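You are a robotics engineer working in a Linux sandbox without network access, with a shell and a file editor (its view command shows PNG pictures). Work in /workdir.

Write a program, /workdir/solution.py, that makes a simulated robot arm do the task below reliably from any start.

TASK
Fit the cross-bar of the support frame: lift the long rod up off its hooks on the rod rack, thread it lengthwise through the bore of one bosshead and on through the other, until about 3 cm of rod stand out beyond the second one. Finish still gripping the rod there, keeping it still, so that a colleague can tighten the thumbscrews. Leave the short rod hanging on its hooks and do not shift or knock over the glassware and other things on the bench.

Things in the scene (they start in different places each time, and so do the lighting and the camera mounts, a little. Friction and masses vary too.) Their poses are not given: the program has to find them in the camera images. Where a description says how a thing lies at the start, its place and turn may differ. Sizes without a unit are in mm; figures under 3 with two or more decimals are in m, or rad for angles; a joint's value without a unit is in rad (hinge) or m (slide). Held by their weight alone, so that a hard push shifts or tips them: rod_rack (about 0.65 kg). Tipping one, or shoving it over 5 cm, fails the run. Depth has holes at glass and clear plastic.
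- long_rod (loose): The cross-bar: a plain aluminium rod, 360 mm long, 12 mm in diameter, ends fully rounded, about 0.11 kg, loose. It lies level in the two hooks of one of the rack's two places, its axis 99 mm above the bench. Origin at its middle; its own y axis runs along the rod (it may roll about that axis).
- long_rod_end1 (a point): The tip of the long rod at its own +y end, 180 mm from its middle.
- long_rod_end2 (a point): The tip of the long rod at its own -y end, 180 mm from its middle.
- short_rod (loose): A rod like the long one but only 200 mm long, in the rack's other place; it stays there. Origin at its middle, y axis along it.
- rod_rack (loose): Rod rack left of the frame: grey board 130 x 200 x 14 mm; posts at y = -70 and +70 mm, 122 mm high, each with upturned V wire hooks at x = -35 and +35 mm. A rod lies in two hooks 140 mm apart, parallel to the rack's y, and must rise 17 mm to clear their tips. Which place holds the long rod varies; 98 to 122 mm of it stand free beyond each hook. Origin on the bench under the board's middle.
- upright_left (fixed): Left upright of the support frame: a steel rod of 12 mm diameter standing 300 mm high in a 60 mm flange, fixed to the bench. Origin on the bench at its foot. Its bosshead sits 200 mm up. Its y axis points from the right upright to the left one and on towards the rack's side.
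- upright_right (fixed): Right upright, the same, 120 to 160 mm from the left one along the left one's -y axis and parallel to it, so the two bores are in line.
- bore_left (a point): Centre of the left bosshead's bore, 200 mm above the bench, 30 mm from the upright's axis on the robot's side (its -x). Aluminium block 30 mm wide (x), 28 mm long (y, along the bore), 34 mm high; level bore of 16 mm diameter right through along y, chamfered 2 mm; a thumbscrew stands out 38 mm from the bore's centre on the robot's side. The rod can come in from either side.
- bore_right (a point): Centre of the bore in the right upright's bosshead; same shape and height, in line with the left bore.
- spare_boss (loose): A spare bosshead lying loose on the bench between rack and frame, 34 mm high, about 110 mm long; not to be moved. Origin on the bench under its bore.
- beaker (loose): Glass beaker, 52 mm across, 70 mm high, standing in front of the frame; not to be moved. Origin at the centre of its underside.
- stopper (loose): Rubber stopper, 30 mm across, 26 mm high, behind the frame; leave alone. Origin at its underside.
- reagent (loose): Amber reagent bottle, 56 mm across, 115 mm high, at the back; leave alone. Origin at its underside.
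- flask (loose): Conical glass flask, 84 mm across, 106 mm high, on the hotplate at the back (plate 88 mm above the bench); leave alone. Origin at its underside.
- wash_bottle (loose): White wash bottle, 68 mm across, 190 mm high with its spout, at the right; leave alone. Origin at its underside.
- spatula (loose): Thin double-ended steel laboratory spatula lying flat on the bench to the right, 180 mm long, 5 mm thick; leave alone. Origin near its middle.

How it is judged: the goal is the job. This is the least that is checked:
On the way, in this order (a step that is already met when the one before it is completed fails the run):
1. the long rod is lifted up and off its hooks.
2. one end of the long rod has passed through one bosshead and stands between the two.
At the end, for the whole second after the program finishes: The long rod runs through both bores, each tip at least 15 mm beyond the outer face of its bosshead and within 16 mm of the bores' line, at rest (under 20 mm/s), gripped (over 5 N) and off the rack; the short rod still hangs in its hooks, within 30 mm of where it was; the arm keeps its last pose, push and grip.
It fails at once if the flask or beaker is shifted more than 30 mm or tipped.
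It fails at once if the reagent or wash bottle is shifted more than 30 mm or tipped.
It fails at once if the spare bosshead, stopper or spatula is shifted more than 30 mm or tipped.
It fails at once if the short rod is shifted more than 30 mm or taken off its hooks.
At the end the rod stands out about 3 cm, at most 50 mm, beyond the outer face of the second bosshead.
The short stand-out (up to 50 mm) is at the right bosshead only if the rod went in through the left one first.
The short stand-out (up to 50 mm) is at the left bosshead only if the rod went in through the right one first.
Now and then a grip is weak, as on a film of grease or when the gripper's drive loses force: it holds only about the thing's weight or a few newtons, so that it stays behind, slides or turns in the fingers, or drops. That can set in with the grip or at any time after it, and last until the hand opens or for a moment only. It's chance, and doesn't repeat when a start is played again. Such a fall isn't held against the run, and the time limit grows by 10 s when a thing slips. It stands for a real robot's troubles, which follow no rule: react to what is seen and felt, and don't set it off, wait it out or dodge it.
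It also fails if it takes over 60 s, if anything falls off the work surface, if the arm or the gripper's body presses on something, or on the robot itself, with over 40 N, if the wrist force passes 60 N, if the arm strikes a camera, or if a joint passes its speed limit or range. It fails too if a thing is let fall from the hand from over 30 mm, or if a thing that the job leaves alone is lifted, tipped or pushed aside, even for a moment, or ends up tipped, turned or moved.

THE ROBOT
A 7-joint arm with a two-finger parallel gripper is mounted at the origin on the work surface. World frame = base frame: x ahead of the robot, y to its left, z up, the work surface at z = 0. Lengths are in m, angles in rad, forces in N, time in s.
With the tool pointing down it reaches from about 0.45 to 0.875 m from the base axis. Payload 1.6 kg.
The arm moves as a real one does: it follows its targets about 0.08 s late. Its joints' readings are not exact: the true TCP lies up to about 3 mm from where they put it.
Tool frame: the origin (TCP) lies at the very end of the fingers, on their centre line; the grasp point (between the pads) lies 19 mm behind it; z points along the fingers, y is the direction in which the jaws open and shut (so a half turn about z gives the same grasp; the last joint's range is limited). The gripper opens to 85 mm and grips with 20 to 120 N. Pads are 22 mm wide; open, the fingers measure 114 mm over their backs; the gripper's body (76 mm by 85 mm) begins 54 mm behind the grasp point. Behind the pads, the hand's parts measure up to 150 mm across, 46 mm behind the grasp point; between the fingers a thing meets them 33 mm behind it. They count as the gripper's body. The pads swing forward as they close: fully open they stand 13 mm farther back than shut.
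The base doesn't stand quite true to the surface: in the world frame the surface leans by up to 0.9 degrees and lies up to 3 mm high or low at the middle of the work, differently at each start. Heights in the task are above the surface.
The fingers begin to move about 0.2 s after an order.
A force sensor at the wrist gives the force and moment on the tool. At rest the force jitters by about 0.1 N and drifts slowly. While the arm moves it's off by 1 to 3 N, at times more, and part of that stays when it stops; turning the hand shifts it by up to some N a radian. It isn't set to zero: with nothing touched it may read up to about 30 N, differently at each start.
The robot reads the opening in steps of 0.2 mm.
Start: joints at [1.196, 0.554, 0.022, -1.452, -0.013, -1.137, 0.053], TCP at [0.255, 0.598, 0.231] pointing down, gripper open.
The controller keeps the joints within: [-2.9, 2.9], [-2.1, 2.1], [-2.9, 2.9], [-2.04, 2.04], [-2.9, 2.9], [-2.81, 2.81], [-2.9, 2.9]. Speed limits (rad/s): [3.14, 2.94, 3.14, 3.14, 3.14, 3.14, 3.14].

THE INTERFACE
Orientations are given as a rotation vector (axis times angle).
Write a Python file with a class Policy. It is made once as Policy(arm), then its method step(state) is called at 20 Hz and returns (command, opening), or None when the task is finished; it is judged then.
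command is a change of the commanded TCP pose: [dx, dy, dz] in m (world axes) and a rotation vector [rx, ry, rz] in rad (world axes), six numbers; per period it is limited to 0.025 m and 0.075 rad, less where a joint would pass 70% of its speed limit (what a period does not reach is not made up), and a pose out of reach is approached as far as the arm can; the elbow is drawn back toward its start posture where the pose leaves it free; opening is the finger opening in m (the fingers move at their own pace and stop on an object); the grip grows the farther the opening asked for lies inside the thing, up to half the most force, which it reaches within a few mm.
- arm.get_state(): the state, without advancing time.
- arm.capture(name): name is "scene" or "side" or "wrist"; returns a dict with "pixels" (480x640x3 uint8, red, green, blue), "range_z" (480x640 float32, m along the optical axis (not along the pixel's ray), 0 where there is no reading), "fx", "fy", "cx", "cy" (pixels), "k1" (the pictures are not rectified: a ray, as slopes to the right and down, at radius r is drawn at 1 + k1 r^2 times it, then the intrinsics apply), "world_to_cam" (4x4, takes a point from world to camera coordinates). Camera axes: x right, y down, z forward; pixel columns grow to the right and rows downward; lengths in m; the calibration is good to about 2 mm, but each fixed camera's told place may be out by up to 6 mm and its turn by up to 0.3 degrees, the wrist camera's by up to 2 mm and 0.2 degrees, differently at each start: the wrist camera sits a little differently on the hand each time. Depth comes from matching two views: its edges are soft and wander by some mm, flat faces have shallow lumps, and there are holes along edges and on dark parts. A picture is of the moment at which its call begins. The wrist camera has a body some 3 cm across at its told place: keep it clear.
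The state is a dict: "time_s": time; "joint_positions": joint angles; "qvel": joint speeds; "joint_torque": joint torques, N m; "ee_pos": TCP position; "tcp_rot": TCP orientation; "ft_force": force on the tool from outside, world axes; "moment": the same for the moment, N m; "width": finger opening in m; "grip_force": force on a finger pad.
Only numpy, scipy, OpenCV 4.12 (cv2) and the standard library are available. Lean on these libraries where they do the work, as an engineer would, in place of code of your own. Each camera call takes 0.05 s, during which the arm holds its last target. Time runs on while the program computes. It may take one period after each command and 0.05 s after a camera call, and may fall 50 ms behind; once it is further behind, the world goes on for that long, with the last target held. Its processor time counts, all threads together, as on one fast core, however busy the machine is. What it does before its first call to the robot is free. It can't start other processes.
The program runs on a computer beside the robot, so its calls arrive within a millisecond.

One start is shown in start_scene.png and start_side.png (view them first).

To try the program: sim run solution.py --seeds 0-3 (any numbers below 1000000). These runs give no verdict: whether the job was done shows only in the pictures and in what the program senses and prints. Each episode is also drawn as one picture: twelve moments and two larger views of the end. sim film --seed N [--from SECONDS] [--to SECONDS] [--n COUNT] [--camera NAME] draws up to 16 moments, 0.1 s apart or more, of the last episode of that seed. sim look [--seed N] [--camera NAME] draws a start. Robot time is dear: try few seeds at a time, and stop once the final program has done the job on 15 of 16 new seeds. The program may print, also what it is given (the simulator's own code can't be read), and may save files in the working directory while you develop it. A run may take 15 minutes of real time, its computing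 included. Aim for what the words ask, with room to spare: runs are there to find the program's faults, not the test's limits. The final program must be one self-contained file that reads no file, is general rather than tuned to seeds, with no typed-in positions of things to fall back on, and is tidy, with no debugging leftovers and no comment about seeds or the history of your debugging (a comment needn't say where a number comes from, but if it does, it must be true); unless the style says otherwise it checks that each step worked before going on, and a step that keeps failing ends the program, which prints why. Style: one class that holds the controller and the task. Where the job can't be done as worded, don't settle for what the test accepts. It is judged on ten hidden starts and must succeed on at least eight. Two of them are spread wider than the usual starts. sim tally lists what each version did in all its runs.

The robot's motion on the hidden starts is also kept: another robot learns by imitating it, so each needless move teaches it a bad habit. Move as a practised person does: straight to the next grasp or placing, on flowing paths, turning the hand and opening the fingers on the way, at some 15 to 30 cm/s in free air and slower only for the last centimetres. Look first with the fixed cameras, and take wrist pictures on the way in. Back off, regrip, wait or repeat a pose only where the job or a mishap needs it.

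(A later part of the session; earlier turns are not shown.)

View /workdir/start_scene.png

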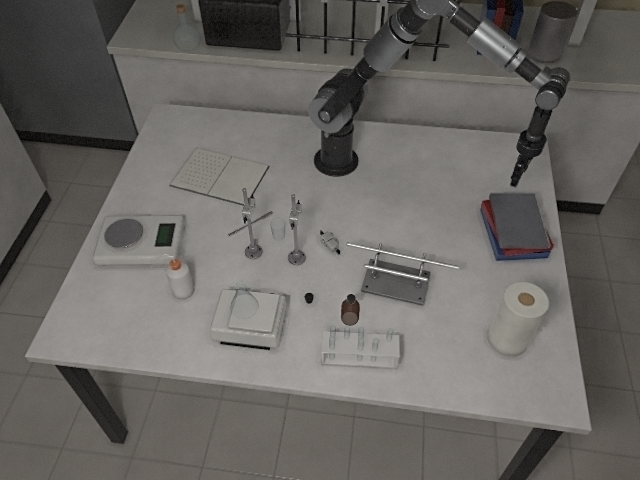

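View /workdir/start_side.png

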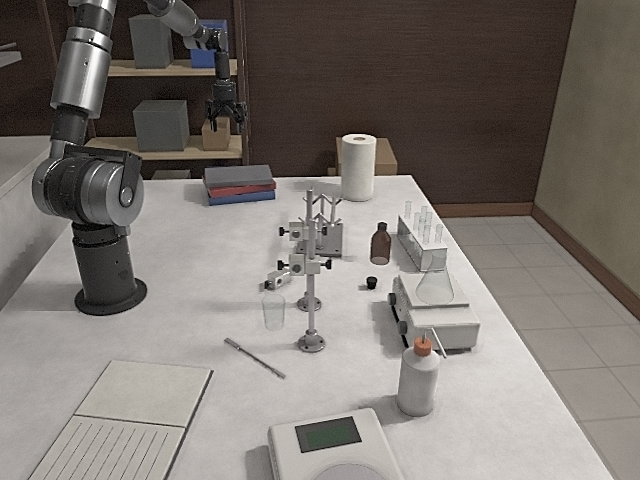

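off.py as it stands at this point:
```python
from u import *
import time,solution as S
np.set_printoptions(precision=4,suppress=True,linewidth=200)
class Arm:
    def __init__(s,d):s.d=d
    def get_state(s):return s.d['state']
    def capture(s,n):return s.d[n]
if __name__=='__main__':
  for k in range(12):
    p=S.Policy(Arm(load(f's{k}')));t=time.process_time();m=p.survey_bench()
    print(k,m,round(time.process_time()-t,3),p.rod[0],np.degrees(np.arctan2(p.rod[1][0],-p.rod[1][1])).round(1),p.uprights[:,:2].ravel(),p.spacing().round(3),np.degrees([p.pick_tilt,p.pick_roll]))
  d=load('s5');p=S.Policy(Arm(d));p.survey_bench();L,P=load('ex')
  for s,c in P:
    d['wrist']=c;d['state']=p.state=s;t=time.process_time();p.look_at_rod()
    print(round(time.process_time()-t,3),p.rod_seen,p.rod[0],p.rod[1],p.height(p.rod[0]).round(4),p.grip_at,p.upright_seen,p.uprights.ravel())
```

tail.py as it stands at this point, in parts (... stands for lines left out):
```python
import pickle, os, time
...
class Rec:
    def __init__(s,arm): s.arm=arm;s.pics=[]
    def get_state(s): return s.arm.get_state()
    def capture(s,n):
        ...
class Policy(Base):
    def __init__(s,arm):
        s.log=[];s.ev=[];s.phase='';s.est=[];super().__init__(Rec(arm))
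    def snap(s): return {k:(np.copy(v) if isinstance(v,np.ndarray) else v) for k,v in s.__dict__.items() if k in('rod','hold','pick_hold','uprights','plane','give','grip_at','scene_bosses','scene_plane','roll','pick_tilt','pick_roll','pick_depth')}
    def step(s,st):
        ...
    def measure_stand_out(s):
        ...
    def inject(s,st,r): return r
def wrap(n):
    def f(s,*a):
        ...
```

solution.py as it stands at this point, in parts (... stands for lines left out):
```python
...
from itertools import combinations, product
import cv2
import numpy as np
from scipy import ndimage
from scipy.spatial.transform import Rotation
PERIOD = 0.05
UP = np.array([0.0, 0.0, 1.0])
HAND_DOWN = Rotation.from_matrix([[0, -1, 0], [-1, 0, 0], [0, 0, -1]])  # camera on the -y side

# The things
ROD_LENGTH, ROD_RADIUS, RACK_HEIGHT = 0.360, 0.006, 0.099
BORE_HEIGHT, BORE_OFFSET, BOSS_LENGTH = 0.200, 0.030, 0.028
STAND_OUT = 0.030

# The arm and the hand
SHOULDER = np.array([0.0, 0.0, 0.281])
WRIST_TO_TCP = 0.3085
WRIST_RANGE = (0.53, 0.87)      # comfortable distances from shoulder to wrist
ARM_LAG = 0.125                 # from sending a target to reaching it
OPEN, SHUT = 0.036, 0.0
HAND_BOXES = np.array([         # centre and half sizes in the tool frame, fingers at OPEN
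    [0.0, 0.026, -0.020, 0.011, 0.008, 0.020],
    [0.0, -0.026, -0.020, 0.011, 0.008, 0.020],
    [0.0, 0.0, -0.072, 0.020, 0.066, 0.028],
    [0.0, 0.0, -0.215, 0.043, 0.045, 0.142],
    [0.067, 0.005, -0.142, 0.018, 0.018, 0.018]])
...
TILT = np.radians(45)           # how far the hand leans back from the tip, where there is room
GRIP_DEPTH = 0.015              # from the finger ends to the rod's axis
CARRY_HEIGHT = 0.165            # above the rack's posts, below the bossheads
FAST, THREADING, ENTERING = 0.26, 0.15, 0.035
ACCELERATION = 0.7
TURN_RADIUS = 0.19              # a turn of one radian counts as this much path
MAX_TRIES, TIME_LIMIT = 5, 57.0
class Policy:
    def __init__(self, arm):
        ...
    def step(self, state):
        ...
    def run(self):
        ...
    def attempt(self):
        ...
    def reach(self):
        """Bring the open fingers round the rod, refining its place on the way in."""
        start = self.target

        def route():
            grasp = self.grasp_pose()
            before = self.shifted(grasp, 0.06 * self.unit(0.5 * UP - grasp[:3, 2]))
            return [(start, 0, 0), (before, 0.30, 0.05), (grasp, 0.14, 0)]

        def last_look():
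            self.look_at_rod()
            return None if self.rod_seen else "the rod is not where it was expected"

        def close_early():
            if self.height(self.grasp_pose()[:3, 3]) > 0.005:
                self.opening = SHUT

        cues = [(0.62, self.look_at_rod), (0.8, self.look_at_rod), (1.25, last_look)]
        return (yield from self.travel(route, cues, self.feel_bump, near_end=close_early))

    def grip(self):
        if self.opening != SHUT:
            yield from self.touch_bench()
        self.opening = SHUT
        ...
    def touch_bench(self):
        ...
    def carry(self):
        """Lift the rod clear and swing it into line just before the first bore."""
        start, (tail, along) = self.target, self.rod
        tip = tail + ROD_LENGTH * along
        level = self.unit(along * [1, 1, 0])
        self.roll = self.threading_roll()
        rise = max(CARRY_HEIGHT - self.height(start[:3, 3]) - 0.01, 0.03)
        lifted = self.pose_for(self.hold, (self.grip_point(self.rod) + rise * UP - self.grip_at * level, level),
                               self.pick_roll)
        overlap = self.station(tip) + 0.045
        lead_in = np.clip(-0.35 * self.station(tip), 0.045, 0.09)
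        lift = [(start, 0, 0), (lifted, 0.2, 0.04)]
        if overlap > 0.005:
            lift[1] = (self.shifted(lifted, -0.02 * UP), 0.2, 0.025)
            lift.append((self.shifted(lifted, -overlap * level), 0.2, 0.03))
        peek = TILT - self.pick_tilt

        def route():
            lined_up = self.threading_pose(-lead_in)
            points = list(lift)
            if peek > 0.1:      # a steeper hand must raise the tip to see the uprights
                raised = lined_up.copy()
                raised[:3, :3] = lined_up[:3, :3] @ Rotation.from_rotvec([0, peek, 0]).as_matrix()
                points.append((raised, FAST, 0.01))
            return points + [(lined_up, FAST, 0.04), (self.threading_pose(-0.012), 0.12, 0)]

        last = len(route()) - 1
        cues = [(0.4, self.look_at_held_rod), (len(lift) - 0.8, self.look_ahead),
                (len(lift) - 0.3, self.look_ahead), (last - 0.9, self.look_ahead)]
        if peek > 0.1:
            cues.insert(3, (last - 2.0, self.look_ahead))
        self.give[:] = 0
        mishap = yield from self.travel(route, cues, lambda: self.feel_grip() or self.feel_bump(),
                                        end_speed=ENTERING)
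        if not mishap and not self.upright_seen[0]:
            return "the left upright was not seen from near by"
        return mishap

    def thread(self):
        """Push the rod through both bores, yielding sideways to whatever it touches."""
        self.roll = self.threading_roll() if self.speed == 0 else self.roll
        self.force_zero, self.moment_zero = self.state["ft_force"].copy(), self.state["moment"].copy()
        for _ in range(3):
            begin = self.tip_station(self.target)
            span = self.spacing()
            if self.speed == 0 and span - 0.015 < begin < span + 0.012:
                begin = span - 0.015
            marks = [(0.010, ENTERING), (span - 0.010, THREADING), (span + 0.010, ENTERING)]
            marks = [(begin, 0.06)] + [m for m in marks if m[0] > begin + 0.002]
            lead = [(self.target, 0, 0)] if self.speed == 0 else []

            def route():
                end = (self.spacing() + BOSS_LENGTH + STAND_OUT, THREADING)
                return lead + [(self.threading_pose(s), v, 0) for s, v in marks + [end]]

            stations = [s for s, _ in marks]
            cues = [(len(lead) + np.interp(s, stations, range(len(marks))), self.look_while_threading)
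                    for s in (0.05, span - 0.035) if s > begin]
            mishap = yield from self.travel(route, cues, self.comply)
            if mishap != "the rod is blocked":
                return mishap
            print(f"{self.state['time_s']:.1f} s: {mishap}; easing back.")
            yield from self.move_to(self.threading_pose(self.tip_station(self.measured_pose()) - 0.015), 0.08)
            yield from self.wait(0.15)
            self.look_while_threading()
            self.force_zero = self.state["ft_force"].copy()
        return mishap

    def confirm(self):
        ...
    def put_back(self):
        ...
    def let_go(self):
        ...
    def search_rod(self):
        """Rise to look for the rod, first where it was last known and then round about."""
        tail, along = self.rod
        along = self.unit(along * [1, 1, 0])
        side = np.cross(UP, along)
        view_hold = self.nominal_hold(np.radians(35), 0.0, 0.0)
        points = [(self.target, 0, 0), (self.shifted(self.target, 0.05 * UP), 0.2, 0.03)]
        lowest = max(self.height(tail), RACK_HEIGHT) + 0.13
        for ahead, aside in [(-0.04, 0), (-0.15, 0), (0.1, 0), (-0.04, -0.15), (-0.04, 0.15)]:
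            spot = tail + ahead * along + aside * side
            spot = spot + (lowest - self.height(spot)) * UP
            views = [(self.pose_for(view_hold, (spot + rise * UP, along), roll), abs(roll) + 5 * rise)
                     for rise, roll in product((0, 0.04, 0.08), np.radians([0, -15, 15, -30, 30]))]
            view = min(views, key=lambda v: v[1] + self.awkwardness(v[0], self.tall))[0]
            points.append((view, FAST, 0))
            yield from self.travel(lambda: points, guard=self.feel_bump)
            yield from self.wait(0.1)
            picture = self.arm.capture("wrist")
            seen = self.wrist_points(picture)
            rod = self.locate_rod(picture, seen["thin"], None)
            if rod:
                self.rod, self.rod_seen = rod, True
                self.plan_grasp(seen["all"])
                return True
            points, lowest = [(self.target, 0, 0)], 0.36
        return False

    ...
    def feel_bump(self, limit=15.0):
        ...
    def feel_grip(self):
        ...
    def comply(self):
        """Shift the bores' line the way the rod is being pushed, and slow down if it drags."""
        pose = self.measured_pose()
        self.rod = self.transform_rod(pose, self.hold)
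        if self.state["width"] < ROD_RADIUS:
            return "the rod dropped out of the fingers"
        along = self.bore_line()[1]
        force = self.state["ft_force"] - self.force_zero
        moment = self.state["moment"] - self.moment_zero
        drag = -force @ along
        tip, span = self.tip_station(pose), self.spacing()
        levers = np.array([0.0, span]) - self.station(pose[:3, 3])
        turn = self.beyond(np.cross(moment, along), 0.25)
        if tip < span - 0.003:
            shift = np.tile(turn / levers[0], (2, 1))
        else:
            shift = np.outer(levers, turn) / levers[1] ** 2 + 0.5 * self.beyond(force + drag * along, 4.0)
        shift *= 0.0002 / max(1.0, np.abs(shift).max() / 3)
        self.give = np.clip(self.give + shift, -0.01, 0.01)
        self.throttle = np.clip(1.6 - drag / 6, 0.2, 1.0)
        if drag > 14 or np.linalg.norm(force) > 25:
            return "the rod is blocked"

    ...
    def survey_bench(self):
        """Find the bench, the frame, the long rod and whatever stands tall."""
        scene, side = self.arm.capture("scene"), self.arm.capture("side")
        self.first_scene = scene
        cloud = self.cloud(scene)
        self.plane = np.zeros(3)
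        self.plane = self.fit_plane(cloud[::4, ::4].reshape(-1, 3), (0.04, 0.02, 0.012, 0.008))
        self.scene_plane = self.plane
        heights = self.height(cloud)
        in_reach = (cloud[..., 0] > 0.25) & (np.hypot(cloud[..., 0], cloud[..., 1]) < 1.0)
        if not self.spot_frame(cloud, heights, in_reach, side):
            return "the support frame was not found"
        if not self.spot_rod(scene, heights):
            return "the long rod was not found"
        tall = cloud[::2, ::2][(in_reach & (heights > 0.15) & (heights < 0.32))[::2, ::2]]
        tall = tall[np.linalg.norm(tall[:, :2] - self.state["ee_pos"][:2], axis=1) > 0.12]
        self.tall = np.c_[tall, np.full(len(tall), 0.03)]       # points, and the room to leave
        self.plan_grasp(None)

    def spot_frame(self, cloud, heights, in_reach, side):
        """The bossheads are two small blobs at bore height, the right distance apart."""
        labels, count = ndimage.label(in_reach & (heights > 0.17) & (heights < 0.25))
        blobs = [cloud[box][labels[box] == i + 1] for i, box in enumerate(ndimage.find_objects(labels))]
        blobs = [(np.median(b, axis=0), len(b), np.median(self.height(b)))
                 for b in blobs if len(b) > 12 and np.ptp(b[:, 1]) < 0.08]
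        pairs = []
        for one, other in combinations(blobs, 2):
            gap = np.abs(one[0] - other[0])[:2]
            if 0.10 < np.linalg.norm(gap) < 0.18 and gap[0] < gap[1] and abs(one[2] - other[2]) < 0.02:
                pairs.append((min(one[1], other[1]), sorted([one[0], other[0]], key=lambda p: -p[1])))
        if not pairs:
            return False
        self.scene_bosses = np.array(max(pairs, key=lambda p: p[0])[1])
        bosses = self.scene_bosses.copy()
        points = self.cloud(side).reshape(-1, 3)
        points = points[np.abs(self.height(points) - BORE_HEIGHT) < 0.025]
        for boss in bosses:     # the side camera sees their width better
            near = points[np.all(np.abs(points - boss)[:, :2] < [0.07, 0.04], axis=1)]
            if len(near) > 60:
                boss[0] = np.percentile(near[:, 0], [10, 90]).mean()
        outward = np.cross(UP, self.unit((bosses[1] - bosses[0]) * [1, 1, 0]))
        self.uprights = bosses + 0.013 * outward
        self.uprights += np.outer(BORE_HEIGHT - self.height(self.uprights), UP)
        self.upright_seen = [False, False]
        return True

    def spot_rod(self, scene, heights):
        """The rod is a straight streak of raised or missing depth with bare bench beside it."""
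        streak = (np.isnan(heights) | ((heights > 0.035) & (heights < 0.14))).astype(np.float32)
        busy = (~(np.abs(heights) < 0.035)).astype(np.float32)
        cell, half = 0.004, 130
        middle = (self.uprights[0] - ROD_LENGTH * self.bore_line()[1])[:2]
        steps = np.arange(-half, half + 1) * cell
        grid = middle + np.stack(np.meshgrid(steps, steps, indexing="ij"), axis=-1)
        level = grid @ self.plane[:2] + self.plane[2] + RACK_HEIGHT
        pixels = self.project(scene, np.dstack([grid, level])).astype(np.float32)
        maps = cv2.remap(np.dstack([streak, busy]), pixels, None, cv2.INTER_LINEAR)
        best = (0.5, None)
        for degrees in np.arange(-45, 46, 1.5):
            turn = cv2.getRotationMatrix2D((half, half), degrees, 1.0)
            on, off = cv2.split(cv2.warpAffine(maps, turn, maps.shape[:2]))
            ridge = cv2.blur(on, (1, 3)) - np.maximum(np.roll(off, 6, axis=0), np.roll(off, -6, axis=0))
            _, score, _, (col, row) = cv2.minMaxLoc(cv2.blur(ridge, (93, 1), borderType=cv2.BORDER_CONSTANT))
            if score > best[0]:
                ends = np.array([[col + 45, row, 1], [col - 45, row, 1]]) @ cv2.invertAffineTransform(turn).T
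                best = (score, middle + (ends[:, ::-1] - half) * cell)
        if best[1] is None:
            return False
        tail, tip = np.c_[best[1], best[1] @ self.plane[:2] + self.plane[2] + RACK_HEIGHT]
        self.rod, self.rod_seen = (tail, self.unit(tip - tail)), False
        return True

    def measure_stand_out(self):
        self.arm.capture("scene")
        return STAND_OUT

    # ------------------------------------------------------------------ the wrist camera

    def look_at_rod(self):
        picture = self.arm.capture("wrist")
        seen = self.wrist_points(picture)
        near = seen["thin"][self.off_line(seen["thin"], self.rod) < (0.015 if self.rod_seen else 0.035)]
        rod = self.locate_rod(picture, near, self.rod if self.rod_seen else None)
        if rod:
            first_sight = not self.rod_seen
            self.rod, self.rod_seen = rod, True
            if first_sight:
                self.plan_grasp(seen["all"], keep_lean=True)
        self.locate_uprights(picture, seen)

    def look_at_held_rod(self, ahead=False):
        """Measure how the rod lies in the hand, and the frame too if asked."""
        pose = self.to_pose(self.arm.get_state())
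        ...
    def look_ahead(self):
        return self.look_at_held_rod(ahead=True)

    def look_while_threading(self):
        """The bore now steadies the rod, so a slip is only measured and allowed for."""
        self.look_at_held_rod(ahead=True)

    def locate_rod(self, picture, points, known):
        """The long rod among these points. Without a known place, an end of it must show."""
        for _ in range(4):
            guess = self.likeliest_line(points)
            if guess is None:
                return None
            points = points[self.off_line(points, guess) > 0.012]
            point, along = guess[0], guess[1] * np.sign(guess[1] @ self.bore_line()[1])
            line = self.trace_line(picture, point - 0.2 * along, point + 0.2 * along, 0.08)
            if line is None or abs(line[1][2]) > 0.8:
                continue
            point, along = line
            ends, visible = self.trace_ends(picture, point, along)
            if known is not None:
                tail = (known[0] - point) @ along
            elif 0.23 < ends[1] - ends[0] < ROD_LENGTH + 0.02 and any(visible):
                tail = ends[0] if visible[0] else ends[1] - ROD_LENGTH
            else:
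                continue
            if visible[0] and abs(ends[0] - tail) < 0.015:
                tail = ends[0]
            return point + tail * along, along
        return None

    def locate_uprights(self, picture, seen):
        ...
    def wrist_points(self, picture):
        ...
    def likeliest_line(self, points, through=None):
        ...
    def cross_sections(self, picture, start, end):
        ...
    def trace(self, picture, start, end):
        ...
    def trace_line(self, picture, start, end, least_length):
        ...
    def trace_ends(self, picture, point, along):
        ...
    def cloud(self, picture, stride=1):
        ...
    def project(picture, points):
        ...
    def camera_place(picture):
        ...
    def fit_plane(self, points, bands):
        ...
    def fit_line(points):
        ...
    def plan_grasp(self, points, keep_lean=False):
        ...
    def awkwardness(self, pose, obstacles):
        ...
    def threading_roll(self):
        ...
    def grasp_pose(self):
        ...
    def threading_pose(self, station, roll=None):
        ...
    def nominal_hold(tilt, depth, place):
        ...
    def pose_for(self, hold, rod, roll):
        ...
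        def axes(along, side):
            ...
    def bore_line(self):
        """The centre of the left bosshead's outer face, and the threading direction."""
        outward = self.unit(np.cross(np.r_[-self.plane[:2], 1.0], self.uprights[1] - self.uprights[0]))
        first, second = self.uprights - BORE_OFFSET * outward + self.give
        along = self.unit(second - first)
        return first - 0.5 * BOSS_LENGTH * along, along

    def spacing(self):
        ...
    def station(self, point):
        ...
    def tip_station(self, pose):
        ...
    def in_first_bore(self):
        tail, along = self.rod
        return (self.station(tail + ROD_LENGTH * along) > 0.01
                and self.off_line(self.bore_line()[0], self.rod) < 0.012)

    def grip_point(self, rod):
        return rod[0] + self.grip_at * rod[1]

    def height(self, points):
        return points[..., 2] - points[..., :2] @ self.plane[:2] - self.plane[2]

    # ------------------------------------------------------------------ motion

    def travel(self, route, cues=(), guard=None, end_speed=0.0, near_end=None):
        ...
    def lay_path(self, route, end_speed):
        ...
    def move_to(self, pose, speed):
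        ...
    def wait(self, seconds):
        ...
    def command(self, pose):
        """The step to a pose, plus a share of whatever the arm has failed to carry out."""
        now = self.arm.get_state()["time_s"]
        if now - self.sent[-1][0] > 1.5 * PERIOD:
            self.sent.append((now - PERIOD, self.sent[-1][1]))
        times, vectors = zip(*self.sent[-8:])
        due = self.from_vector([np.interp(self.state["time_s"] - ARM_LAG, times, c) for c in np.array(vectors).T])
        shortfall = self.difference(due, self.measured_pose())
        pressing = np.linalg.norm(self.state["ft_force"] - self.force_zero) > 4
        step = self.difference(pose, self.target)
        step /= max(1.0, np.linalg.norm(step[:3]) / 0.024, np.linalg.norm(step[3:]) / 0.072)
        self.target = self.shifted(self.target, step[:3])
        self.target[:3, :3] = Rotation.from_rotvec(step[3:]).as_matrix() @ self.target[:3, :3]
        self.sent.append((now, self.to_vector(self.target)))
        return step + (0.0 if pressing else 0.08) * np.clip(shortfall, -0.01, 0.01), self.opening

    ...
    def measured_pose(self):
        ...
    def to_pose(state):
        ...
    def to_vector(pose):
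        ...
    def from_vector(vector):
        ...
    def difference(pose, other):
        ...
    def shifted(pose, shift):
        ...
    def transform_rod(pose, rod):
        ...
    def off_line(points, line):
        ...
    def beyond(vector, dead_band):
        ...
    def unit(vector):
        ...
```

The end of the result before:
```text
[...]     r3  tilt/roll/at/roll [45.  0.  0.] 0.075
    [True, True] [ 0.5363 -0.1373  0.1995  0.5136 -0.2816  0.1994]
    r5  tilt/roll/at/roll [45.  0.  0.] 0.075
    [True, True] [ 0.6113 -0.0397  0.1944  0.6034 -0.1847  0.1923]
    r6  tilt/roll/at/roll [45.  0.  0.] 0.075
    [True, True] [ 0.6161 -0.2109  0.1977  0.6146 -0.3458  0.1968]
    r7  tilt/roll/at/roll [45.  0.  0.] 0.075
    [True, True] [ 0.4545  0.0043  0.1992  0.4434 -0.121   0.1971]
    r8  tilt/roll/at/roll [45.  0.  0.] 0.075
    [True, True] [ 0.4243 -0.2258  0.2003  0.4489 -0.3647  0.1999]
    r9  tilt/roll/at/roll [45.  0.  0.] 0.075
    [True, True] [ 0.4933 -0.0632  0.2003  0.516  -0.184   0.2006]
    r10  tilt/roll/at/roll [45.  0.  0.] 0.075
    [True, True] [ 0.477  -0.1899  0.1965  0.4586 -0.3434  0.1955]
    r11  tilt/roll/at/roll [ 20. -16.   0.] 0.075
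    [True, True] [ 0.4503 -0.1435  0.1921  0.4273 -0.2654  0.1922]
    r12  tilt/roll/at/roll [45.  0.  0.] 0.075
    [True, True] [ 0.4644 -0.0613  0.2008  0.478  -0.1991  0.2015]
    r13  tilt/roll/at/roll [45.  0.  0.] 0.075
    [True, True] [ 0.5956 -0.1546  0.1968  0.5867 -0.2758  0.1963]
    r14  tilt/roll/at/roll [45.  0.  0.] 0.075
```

```bash
cd /workdir; cat > t2.py <<'E'
from off import *
from scipy.spatial.transform import Rotation as R
L,P,E,S_=load('r0')
K=[l for l in L if l[1]=='thread' and (l[0]['ft_force']-l[4])[1]>8]
for Ls in (.1,.15,.17,.2,.22,.25):
    e=[]
    for st,ph,tg,g,f0,m0,tip in K:
        r=R.from_rotvec(st['tcp_rot']).as_matrix();rr=r@(np.array([0,0,Ls-.019])+.27*np.array([.7,0,.714]));e.append(st['moment']-m0-np.cross(rr,st['ft_force']-f0))
    print(Ls,np.mean(e,0),np.std(e,0))
ims=[]
for k in range(1,15):
    L,P,E,S_=load(f'r{k}');d={'scene':P[0][2],'side':P[1][2],'state':L[0][0]};p=S.Policy(Arm(d));p.survey_bench();U=S_['uprights']
    yaw=lambda u:np.degrees(np.arctan2(*(u[0]-u[1])[:2]))
    print(k,(p.uprights-U)[:,:2].ravel()*1e3,round(yaw(p.uprights)-yaw(U),1),round(yaw(p.scene_bosses)-yaw(U),1),np.degrees(p.pick_tilt))
    if k==11: T=p.tall[:,:3];print(T[np.linalg.norm(T[:,:2]-[.48,.55],axis=1)<.14])
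    row=[]
    for n in('scene','side'):
        c=d[n];m=proj(c,U.mean(0)-[0,0,.06]).astype(int);h=60 if n=='scene' else 105
        row.append(cv2.resize(c['pixels'][m[1]-h:m[1]+h,m[0]-50:m[0]+50,::-1],None,fx=210/h,fy=210/h,interpolation=cv2.INTER_CUBIC))
    ims.append(np.hstack(row))
cv2.imwrite('a.png',np.vstack([np.hstack(ims[i:i+4]) for i in (0,4,8)]))
E
python3 t2.py
```

View /workdir/a.png

```text
0.1 [0.7791 0.0504 0.0707] [0.2793 0.0357 0.1843]
0.15 [0.3771 0.0088 0.1049] [0.2623 0.0487 0.2028]
0.17 [ 0.2163 -0.0078  0.1186] [0.2616 0.0556 0.2103]
0.2 [-0.0248 -0.0328  0.1392] [0.2674 0.0668 0.2216]
0.22 [-0.1856 -0.0494  0.1529] [0.2755 0.0746 0.2291]
0.25 [-0.4268 -0.0744  0.1734] [0.2934 0.0868 0.2405]
1 [-2.8947  4.975  -3.748   8.1533] 0.7 2.1 45.0
2 [-4.4303 -1.8451 -1.2726  6.4225] -2.2 -4.4 45.0
3 [ 1.0356 -1.398   0.5729  2.0346] 0.1 -2.1 45.0
4 [ 4.039   6.7845  5.398  13.4301] -0.1 -0.2 45.0
5 [-5.1727  4.4927 -5.7722  5.373 ] 0.3 1.4 45.0
6 [-4.5037  1.17    4.6051  2.968 ] -3.6 1.5 45.0
7 [2.175  2.4044 0.381  2.5936] 0.8 -0.2 45.0
8 [-9.4515  6.5213 -6.8321 13.7304] -1.0 -3.0 45.0
9 [-0.3448 -4.7772 -4.9072 -2.0307] 1.7 0.6 45.0
10 [-5.727  11.6935 -5.8551  9.0997] 0.3 2.1 45.0
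11 [-4.2904  9.2185 -3.9567 15.0347] 0.1 1.1 20.0
[]
12 [ 2.5248 -2.5865  4.3995 -4.5886] -1.0 0.1 45.0
13 [ -8.7029   3.9655 -10.408    8.625 ] 0.5 0.4 45.0
14 [-3.689  -0.9375  2.9642  8.3834] -3.1 0.9 45.0
```

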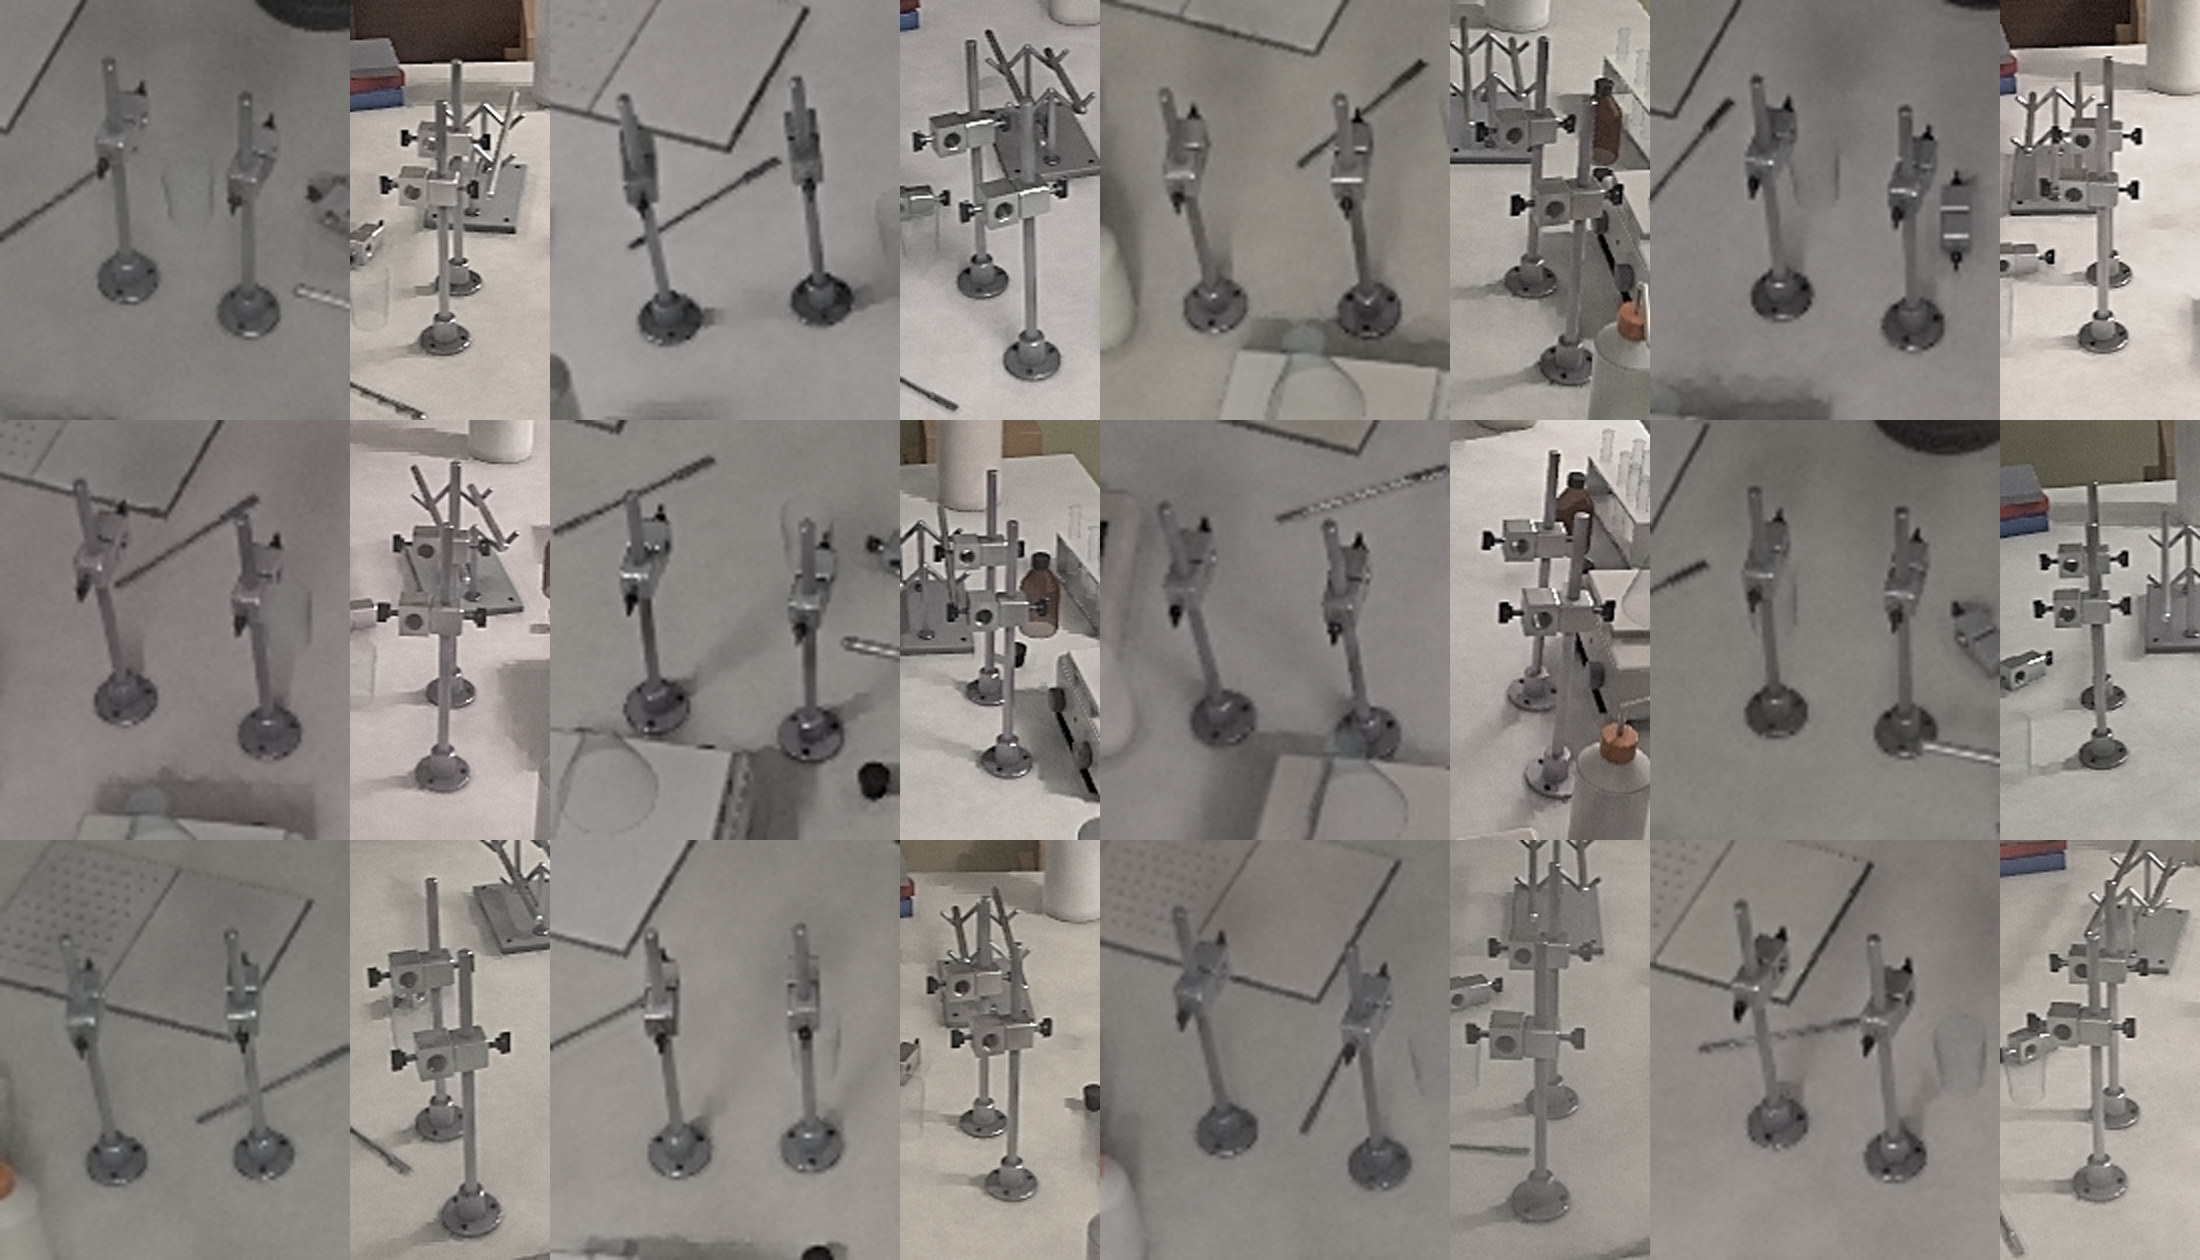

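```bash
cd /workdir; python3 - <<'E'
s=open('solution.py').read()
a=s.index("        bosses = self.scene_bosses.copy()");b=s.index("    def spot_rod")
s=s[:a]+'''        outward = np.cross(UP, self.unit((bosses[1] - bosses[0]) * [1, 1, 0]))
        rough = (bosses + 0.012 * outward)[:, :2]
        side_plane = self.fit_plane(self.cloud(side, 4).reshape(-1, 3), (0.04, 0.02, 0.012, 0.008))
        views = [self.spot_flanges(scene, self.plane, rough)]
        views.append(self.spot_flanges(side, side_plane, views[0][0]))
        self.views=views
        self.scene_feet = views[0][0]
        gaps = [feet[1] - feet[0] for feet, _, _ in views]
        if np.linalg.norm(gaps[0] - gaps[1]) < 0.008:
            gap = np.linalg.solve(views[0][1] + views[1][1], views[0][1] @ gaps[0] + views[1][1] @ gaps[1])
        else:
            gap = gaps[int(views[1][2] > views[0][2])]
        feet = np.mean([views[0][0], views[1][0]], axis=(0, 1)) + np.outer([-0.5, 0.5], gap)
        normal = self.unit(np.r_[-self.plane[:2], 1.0])
        self.uprights = np.c_[feet, feet @ self.plane[:2] + self.plane[2]] + BORE_HEIGHT * normal
        self.upright_seen = [False, False]
        return True

    def spot_flanges(self, picture, plane, rough):
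        """Place both uprights by the outline of their dark flanges and the edges of their shafts.

        Returns the feet, the weight matrix of this view, and the poorer of the two matches.
        """
        grey = np.log(cv2.cvtColor(picture["pixels"], cv2.COLOR_RGB2GRAY).astype(np.float32) + 10)
        normal = self.unit(np.r_[-plane[:2], 1.0])
        feet, scores = [], []
        for spot in rough:
            for extent, step in ((0.03, 0.0015), (0.0024, 0.0002)):
                foot = np.r_[spot, spot @ plane[:2] + plane[2]]
                towards = self.unit((self.camera_place(picture) - foot) * [1, 1, 0])
                across = np.cross(UP, towards)
                angles = np.linspace(-2.4, 2.4, 40)[:, None]
                rays = np.cos(angles) * towards + np.sin(angles) * across
                rim = foot + FLANGE_RADIUS * rays + np.clip(0.003 - 0.01 * np.cos(angles), 0, 0.006) * normal
                shaft = foot + np.outer(np.linspace(0.045, 0.15, 8), normal)
                edge = np.vstack([rim, shaft + ROD_RADIUS * across, shaft - ROD_RADIUS * across])
                outwards = np.vstack([rays, np.tile(across, (8, 1)), np.tile(-across, (8, 1))])
                pixels = self.project(picture, edge)
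                outwards = self.project(picture, edge + 0.001 * outwards) - pixels
                outwards *= 0.9 / np.linalg.norm(outwards, axis=1, keepdims=True)
                moves = self.project(picture, foot + 0.001 * np.c_[np.eye(2), plane[:2]])
                jacobian = (moves - self.project(picture, foot)) / 0.001
                steps = np.arange(-extent, extent + step / 2, step)
                shifts = np.stack(np.meshgrid(steps, steps), axis=-1).reshape(-1, 2)
                outer, inner = (cv2.remap(grey, ((shifts @ jacobian)[:, None] + pixels + sense * outwards)
                                          .astype(np.float32), None, cv2.INTER_LINEAR) for sense in (1, -1))
                match = np.tanh((outer - inner) / 0.3).mean(axis=1)
                spot = spot + shifts[match.argmax()]
            feet.append(spot)
            scores.append(match.max())
        return np.array(feet), jacobian @ jacobian.T, min(scores)

'''+s[b:]
s=s.replace("self.scene_bosses = np.array(max","bosses = np.array(max").replace("in_reach, side):","in_reach, scene, side):").replace("STAND_OUT = 0.030","FLANGE_RADIUS = 0.030\nSTAND_OUT = 0.030")
open('solution.py','w').write(s)
E
cat > t3.py <<'E'
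from off import *
np.set_printoptions(precision=1)
for k in range(1,15):
    L,P,E,S_=load(f'r{k}');d={'scene':P[0][2],'side':P[1][2],'state':L[0][0]};p=S.Policy(Arm(d));t=time.process_time();p.survey_bench();t=time.process_time()-t;U=S_['uprights']
    g=lambda u:(u[1]-u[0]-(U[1]-U[0])[:u.shape[1]])[:2]*1e3
    print(k,round(t,2),(p.uprights-U)[0,:2]*1e3,'gap',g(p.uprights),[ (g(v[0]),round(float(v[2]),2)) for v in p.views],np.degrees(p.pick_tilt))
    if k==11:
        T=p.tall[:,:3];print(p.rod,(T[np.linalg.norm(T[:,:2]-p.rod[0][:2],axis=1)<.25]*1e3)[::4])
E
python3 t3.py
```

```text
1 0.19 [-0.8  0.8] gap [0.1 0.7] [(array([-1.8,  1.1]), 0.7), (array([0.7, 0.1]), 0.61)] 45.0
2 0.18 [-1.5 -1.1] gap [0.4 0.1] [(array([ 0.9, -0.2]), 0.84), (array([0.3, 0.5]), 0.83)] 45.0
3 0.18 [ 6.3 -0.3] gap [-1.1  0. ] [(array([-0.5,  0. ]), 0.77), (array([-1.2,  0. ]), 0.45)] 45.0
4 0.19 [4.1 6.9] gap [ 1.7 -1.8] [(array([ 5., -1.]), 0.76), (array([ 0.5, -2.7]), 0.68)] 45.0
5 0.19 [-1.1  0.5] gap [-0.1  1.3] [(array([1.8, 1.9]), 0.77), (array([-0.6,  1. ]), 0.62)] 45.0
6 0.19 [1.7 0.3] gap [-1.2  0.6] [(array([0.3, 0.4]), 0.81), (array([-1.7,  0.8]), 0.59)] 45.0
7 0.19 [7.  2.8] gap [-1.5  0.5] [(array([2.1, 1.3]), 0.69), (array([-2.6, -0. ]), 0.35)] 45.0
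8 0.19 [-4.4  2.6] gap [1. 1.] [(array([-1.3,  1. ]), 0.7), (array([1.7, 0.7]), 0.71)] 45.0
9 0.19 [ 3.9 -5.8] gap [-0.1 -1.4] [(array([ 1.5, -0.7]), 0.71), (array([-0.4, -1.7]), 0.53)] 45.0
10 0.19 [-1.7  4.9] gap [ 1.4 -0.6] [(array([ 1.1, -0.4]), 0.79), (array([ 1.5, -0.8]), 0.7)] 45.0
11 0.19 [2.1 5.8] gap [-0.6  1.2] [(array([0.9, 1.5]), 0.76), (array([-0.9,  1.2]), 0.5)] 0.0
(array([1. , 0.2, 0.1]), array([-0., -1., -0.])) []
12 0.19 [ 4.1 -3.6] gap [0.3 0.9] [(array([-2.4,  0.4]), 0.73), (array([1., 1.]), 0.62)] 45.0
13 0.19 [3.  2.2] gap [-0.3 -0.3] [(array([-1.1, -0.5]), 0.68), (array([-0.1, -0. ]), 0.47)] 45.0
14 0.19 [ 1.2 -0. ] gap [ 0.5 -0.5] [(array([-0.9, -1. ]), 0.75), (array([ 1. , -0.1]), 0.41)] 45.0
```

```bash
cd /workdir; python3 - <<'E'
from off import *
L,P,E,S_=load('r11');c=P[0][2];W=cloud(c)
cv2.imwrite('a.png',cv2.resize(np.hstack([c['pixels'][180:420,250:560,::-1],hcol(W)[180:420,250:560]]),None,fx=3,fy=3,interpolation=0))
E
```

View /workdir/a.png

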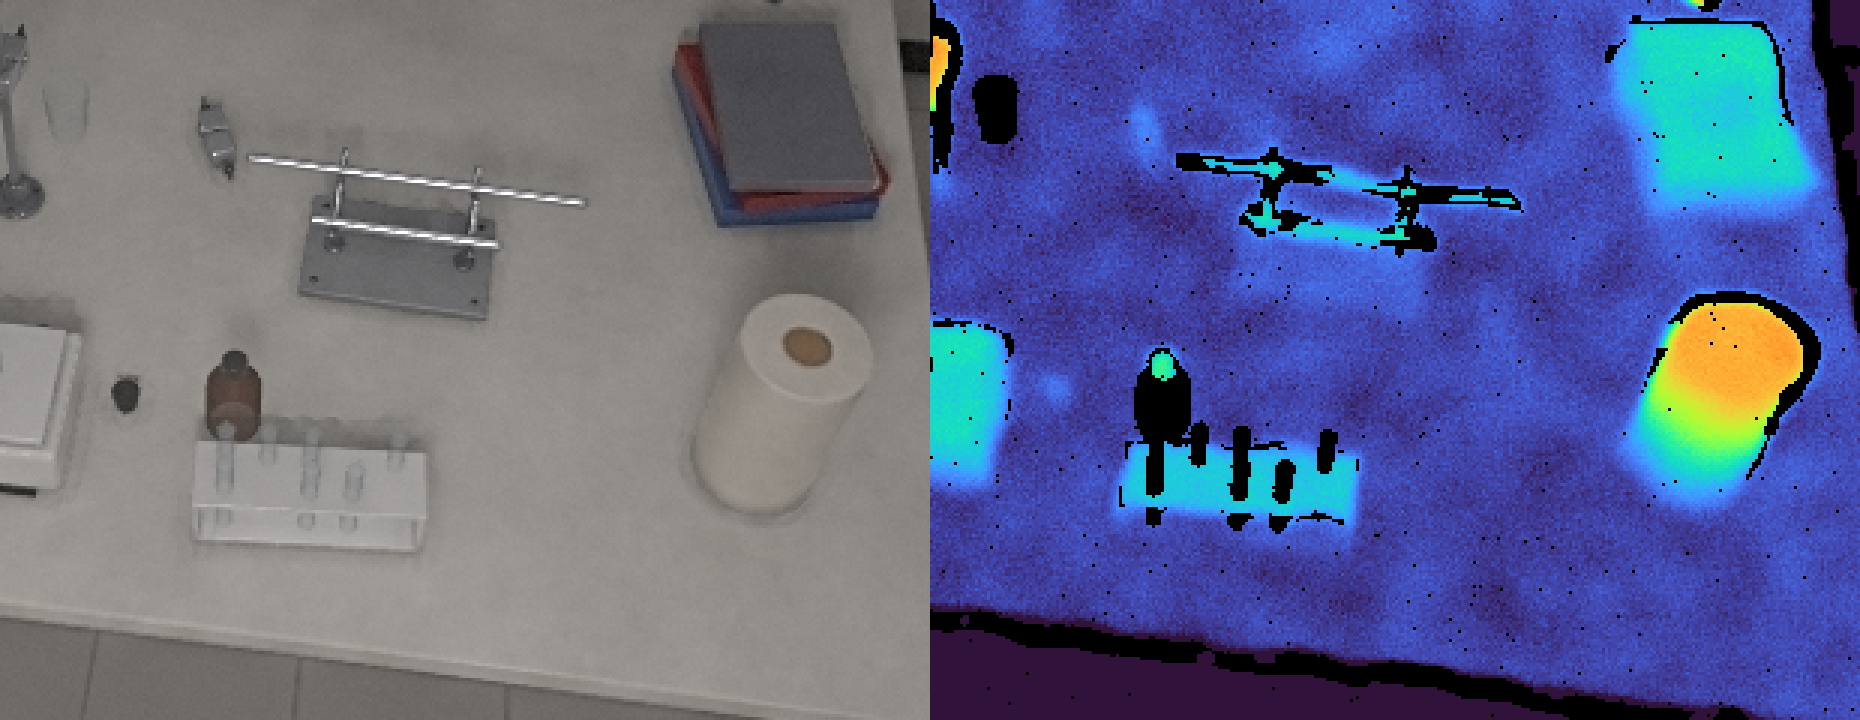

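```bash
cd /workdir; python3 - <<'E'
s=open('solution.py').read()
def rep(a,b):
    global s
    assert s.count(a)==1,(a,s.count(a));s=s.replace(a,b)
rep("        self.views=views\n","")
rep("""        best = (0.5, None)
""","""        maps[np.linalg.norm(grid, axis=-1) > 0.95] = (0, 1)
        best = (0.5, None)
""")
rep("maps.shape[:2]))","maps.shape[:2], borderValue=(0, 1)))")
rep('''        self.arm.capture("scene")
        return STAND_OUT
''','''        """How far the scene picture has changed along the bores' line beyond the second boss.

        The line is taken where this camera itself placed the frame, so its offset cancels.
        """
        first, now = self.first_scene, self.arm.capture("scene")
        entry, along = self.bore_line()
        side = np.cross(UP, along)
        foot = np.r_[self.scene_foot, self.scene_foot @ self.scene_plane[:2] + self.scene_plane[2]]
        face = foot + BORE_HEIGHT * self.normal() - BORE_OFFSET * side + 0.5 * BOSS_LENGTH * along
        across = self.unit(np.cross(along, face - self.camera_place(now)))
        stations, offsets = np.arange(0.0, 0.09, 0.001), np.arange(-0.024, 0.0241, 0.002)
        pixels = self.project(now, face + stations[:, None, None] * along + offsets[:, None] * across)
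        before, after = (cv2.remap(cv2.cvtColor(p["pixels"], cv2.COLOR_RGB2GRAY).astype(np.float32),
                                   pixels.astype(np.float32), None, cv2.INTER_LINEAR) for p in (first, now))
        change = np.log((after + 10) / (before + 10))
        change -= np.median(change, axis=1, keepdims=True)      # the arm's shadow is broad
        change = ndimage.uniform_filter1d(np.abs(change), 7, axis=1)[:, np.abs(offsets) < 0.011]
        self.change=change.max(axis=1);self.dbg=(before,after)
        evidence = np.clip(change.max(axis=1) / 0.06 - 1, -1, 1)
        return stations[np.cumsum(evidence).argmax()]
''')
rep("self.scene_feet = views[0][0]","self.scene_foot = views[0][0][1]")
s=s.replace("        normal = self.unit(np.r_[-self.plane[:2], 1.0])\n        self.uprights = np.c_[feet, feet @ self.plane[:2] + self.plane[2]] + BORE_HEIGHT * normal","        self.uprights = np.c_[feet, feet @ self.plane[:2] + self.plane[2]] + BORE_HEIGHT * self.normal()")
rep("normal = self.unit(np.r_[-self.plane[:2], 1.0])","normal = self.normal()")
rep("np.cross(np.r_[-self.plane[:2], 1.0], self","np.cross(self.normal(), self")
rep("    def height(self, points):","    def normal(self):\n        return self.unit(np.r_[-self.plane[:2], 1.0])\n\n    def height(self, points):")
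# compliance about the sensor
rep("""        levers = np.array([0.0, span]) - self.station(pose[:3, 3])
""","""        sensor = pose[:3, 3] - SENSOR_TO_TCP * pose[:3, 2]
        levers = np.array([0.0, span]) - self.station(sensor)
        moment = moment + np.cross(self.rod[0] - sensor, along) * max(drag - 1.0, 0.0)
""")
rep("WRIST_TO_TCP = 0.3085","WRIST_TO_TCP, SENSOR_TO_TCP = 0.3085, 0.20")
rep("turn = self.beyond(np.cross(moment, along), 0.25)","turn = self.beyond(np.cross(moment, along), 0.3 + 0.02 * abs(drag))")
rep("""        shortfall = self.difference(due, self.measured_pose())
""","""        shortfall = self.difference(due, self.measured_pose())
        shortfall = np.r_[self.beyond(shortfall[:3], 0.001), self.beyond(shortfall[3:], 0.002)]
""")
# looks on the way in
rep("""        cues = [(0.62, self.look_at_rod), (0.8, self.look_at_rod), (1.25, last_look)]
""","""        def second_look():
            return None if self.rod_seen else self.look_at_rod()

        cues = [(0.8, self.look_at_rod), (0.92, second_look), (1.2, last_look)]
""")
rep("""        rod = self.locate_rod(picture, near, self.rod if self.rod_seen else None)
        if rod:
            first_sight = not self.rod_seen
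            self.rod, self.rod_seen = rod, True
            if first_sight:
                self.plan_grasp(seen["all"], keep_lean=True)
""","""        rod, end_seen = self.locate_rod(picture, near, self.rod)
        self.rod = rod or self.rod
        if end_seen and not self.rod_seen:
            self.rod_seen = True
            self.plan_grasp(seen["all"], keep_lean=True)
""")
rep("""            if known is not None:
                tail = (known[0] - point) @ along
            elif 0.23 < ends[1] - ends[0] < ROD_LENGTH + 0.02 and any(visible):
                tail = ends[0] if visible[0] else ends[1] - ROD_LENGTH
            else:
                continue
            if visible[0] and abs(ends[0] - tail) < 0.015:
                tail = ends[0]
            return point + tail * along, along
        return None
""","""            tails = [t for t, shows in zip((ends[0], ends[1] - ROD_LENGTH), visible) if shows]
            if expected is not None:
                tail = (expected[0] - point) @ along
                tails = [t for t in tails if abs(t - tail) < (0.008 if self.rod_seen else 0.035)]
                return (point + (tails + [tail])[0] * along, along), bool(tails)
            if tails and 0.22 < ends[1] - ends[0] < ROD_LENGTH + 0.02:
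                return (point + tails[0] * along, along), True
        return None, False
""")
rep("""points, known):
        \"\"\"The long rod among these points. Without a known place, an end of it must show.\"\"\"""","""points, expected):
        \"\"\"The long rod among these points, and whether an end of it showed.\"\"\"""")
rep("""            if guess is None:
                return None
            points =""","""            if guess is None:
                break
            points =""")
rep("""rod = self.locate_rod(picture, seen["thin"], None)""","""rod, _ = self.locate_rod(picture, seen["thin"], None)""")
rep("""        cues = [(0.4, self.look_at_held_rod), (len(lift) - 0.8, self.look_ahead),
                (len(lift) - 0.3, self.look_ahead), (last - 0.9, self.look_ahead)]
        if peek > 0.1:
            cues.insert(3, (last - 2.0, self.look_ahead))
""","""        cues = [(0.4, self.look_at_held_rod), (len(lift) - 0.65, self.look_ahead), (last - 1.0, self.look_ahead)]
        if peek > 0.1:
            cues.insert(2, (last - 1.95, self.look_ahead))
""")
rep("for s in (0.05, span - 0.035) if s > begin]","for s in (span - 0.05,) if s > begin]")
open('solution.py','w').write(s)
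E
sed -i "s/'scene_bosses'/'scene_foot'/" tail.py
python3 - <<'E'
from off import *
np.set_printoptions(precision=2)
L,P,E,S_=load('r0');d={'scene':P[0][2],'side':P[1][2],'state':L[0][0]};p=S.Policy(Arm(d));p.survey_bench()
print(p.measure_stand_out())
d['scene']=P[-3][2];print(p.measure_stand_out(),p.change[::3])
m=proj(d['scene'],p.uprights[1]).astype(int)
cv2.imwrite('a.png',np.hstack([cv2.resize(np.hstack(p.dbg),(500,900)).clip(0,255).astype('u1')[...,None].repeat(3,2),cv2.resize(d['scene']['pixels'][m[1]-50:m[1]+50,m[0]-40:m[0]+110,::-1],None,fx=9,fy=9)]))
for k in range(1,15):
    L,P,E,S_=load(f'r{k}');d={'scene':P[0][2],'side':P[1][2],'state':L[0][0]};p=S.Policy(Arm(d));p.survey_bench();d['scene']=P[-3][2]
    print(k,p.rod[0],p.measure_stand_out(),p.change.max(),p.change.mean())
E
```

View /workdir/a.png

```text
0.0
0.031 [0.02 0.04 0.15 0.16 0.17 0.19 0.21 0.25 0.21 0.14 0.1  0.05 0.01 0.01 0.01 0.01 0.01 0.01 0.02 0.01 0.01 0.01 0.02 0.01 0.01 0.01 0.01 0.01 0.01 0.01]
1 [0.58 0.39 0.12] 0.0 0.02364057 0.011062371
2 [0.51 0.32 0.09] 0.0 0.014071281 0.0069240145
3 [0.57 0.37 0.09] 0.0 0.022857133 0.010348015
4 [0.51 0.43 0.1 ] 0.008 0.23985696 0.060829602
5 [0.52 0.32 0.11] 0.0 0.020252816 0.009651144
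6 [0.6  0.34 0.1 ] 0.0 0.026916023 0.009775796
7 [0.44 0.46 0.11] 0.0 0.189939 0.034643486
8 [0.59 0.39 0.11] 0.0 0.02192854 0.010819434
9 [0.52 0.4  0.09] 0.0 0.023768313 0.010895082
10 [0.54 0.47 0.1 ] 0.011 0.18892701 0.023969674
11 [0.48 0.43 0.11] 0.0 0.021183804 0.011727843
12 [0.52 0.47 0.1 ] 0.0 0.09467891 0.0205725
13 [0.36 0.31 0.09] 0.0 0.017459653 0.01020659
14 [0.51 0.39 0.1 ] 0.0 0.021026023 0.008888973
```

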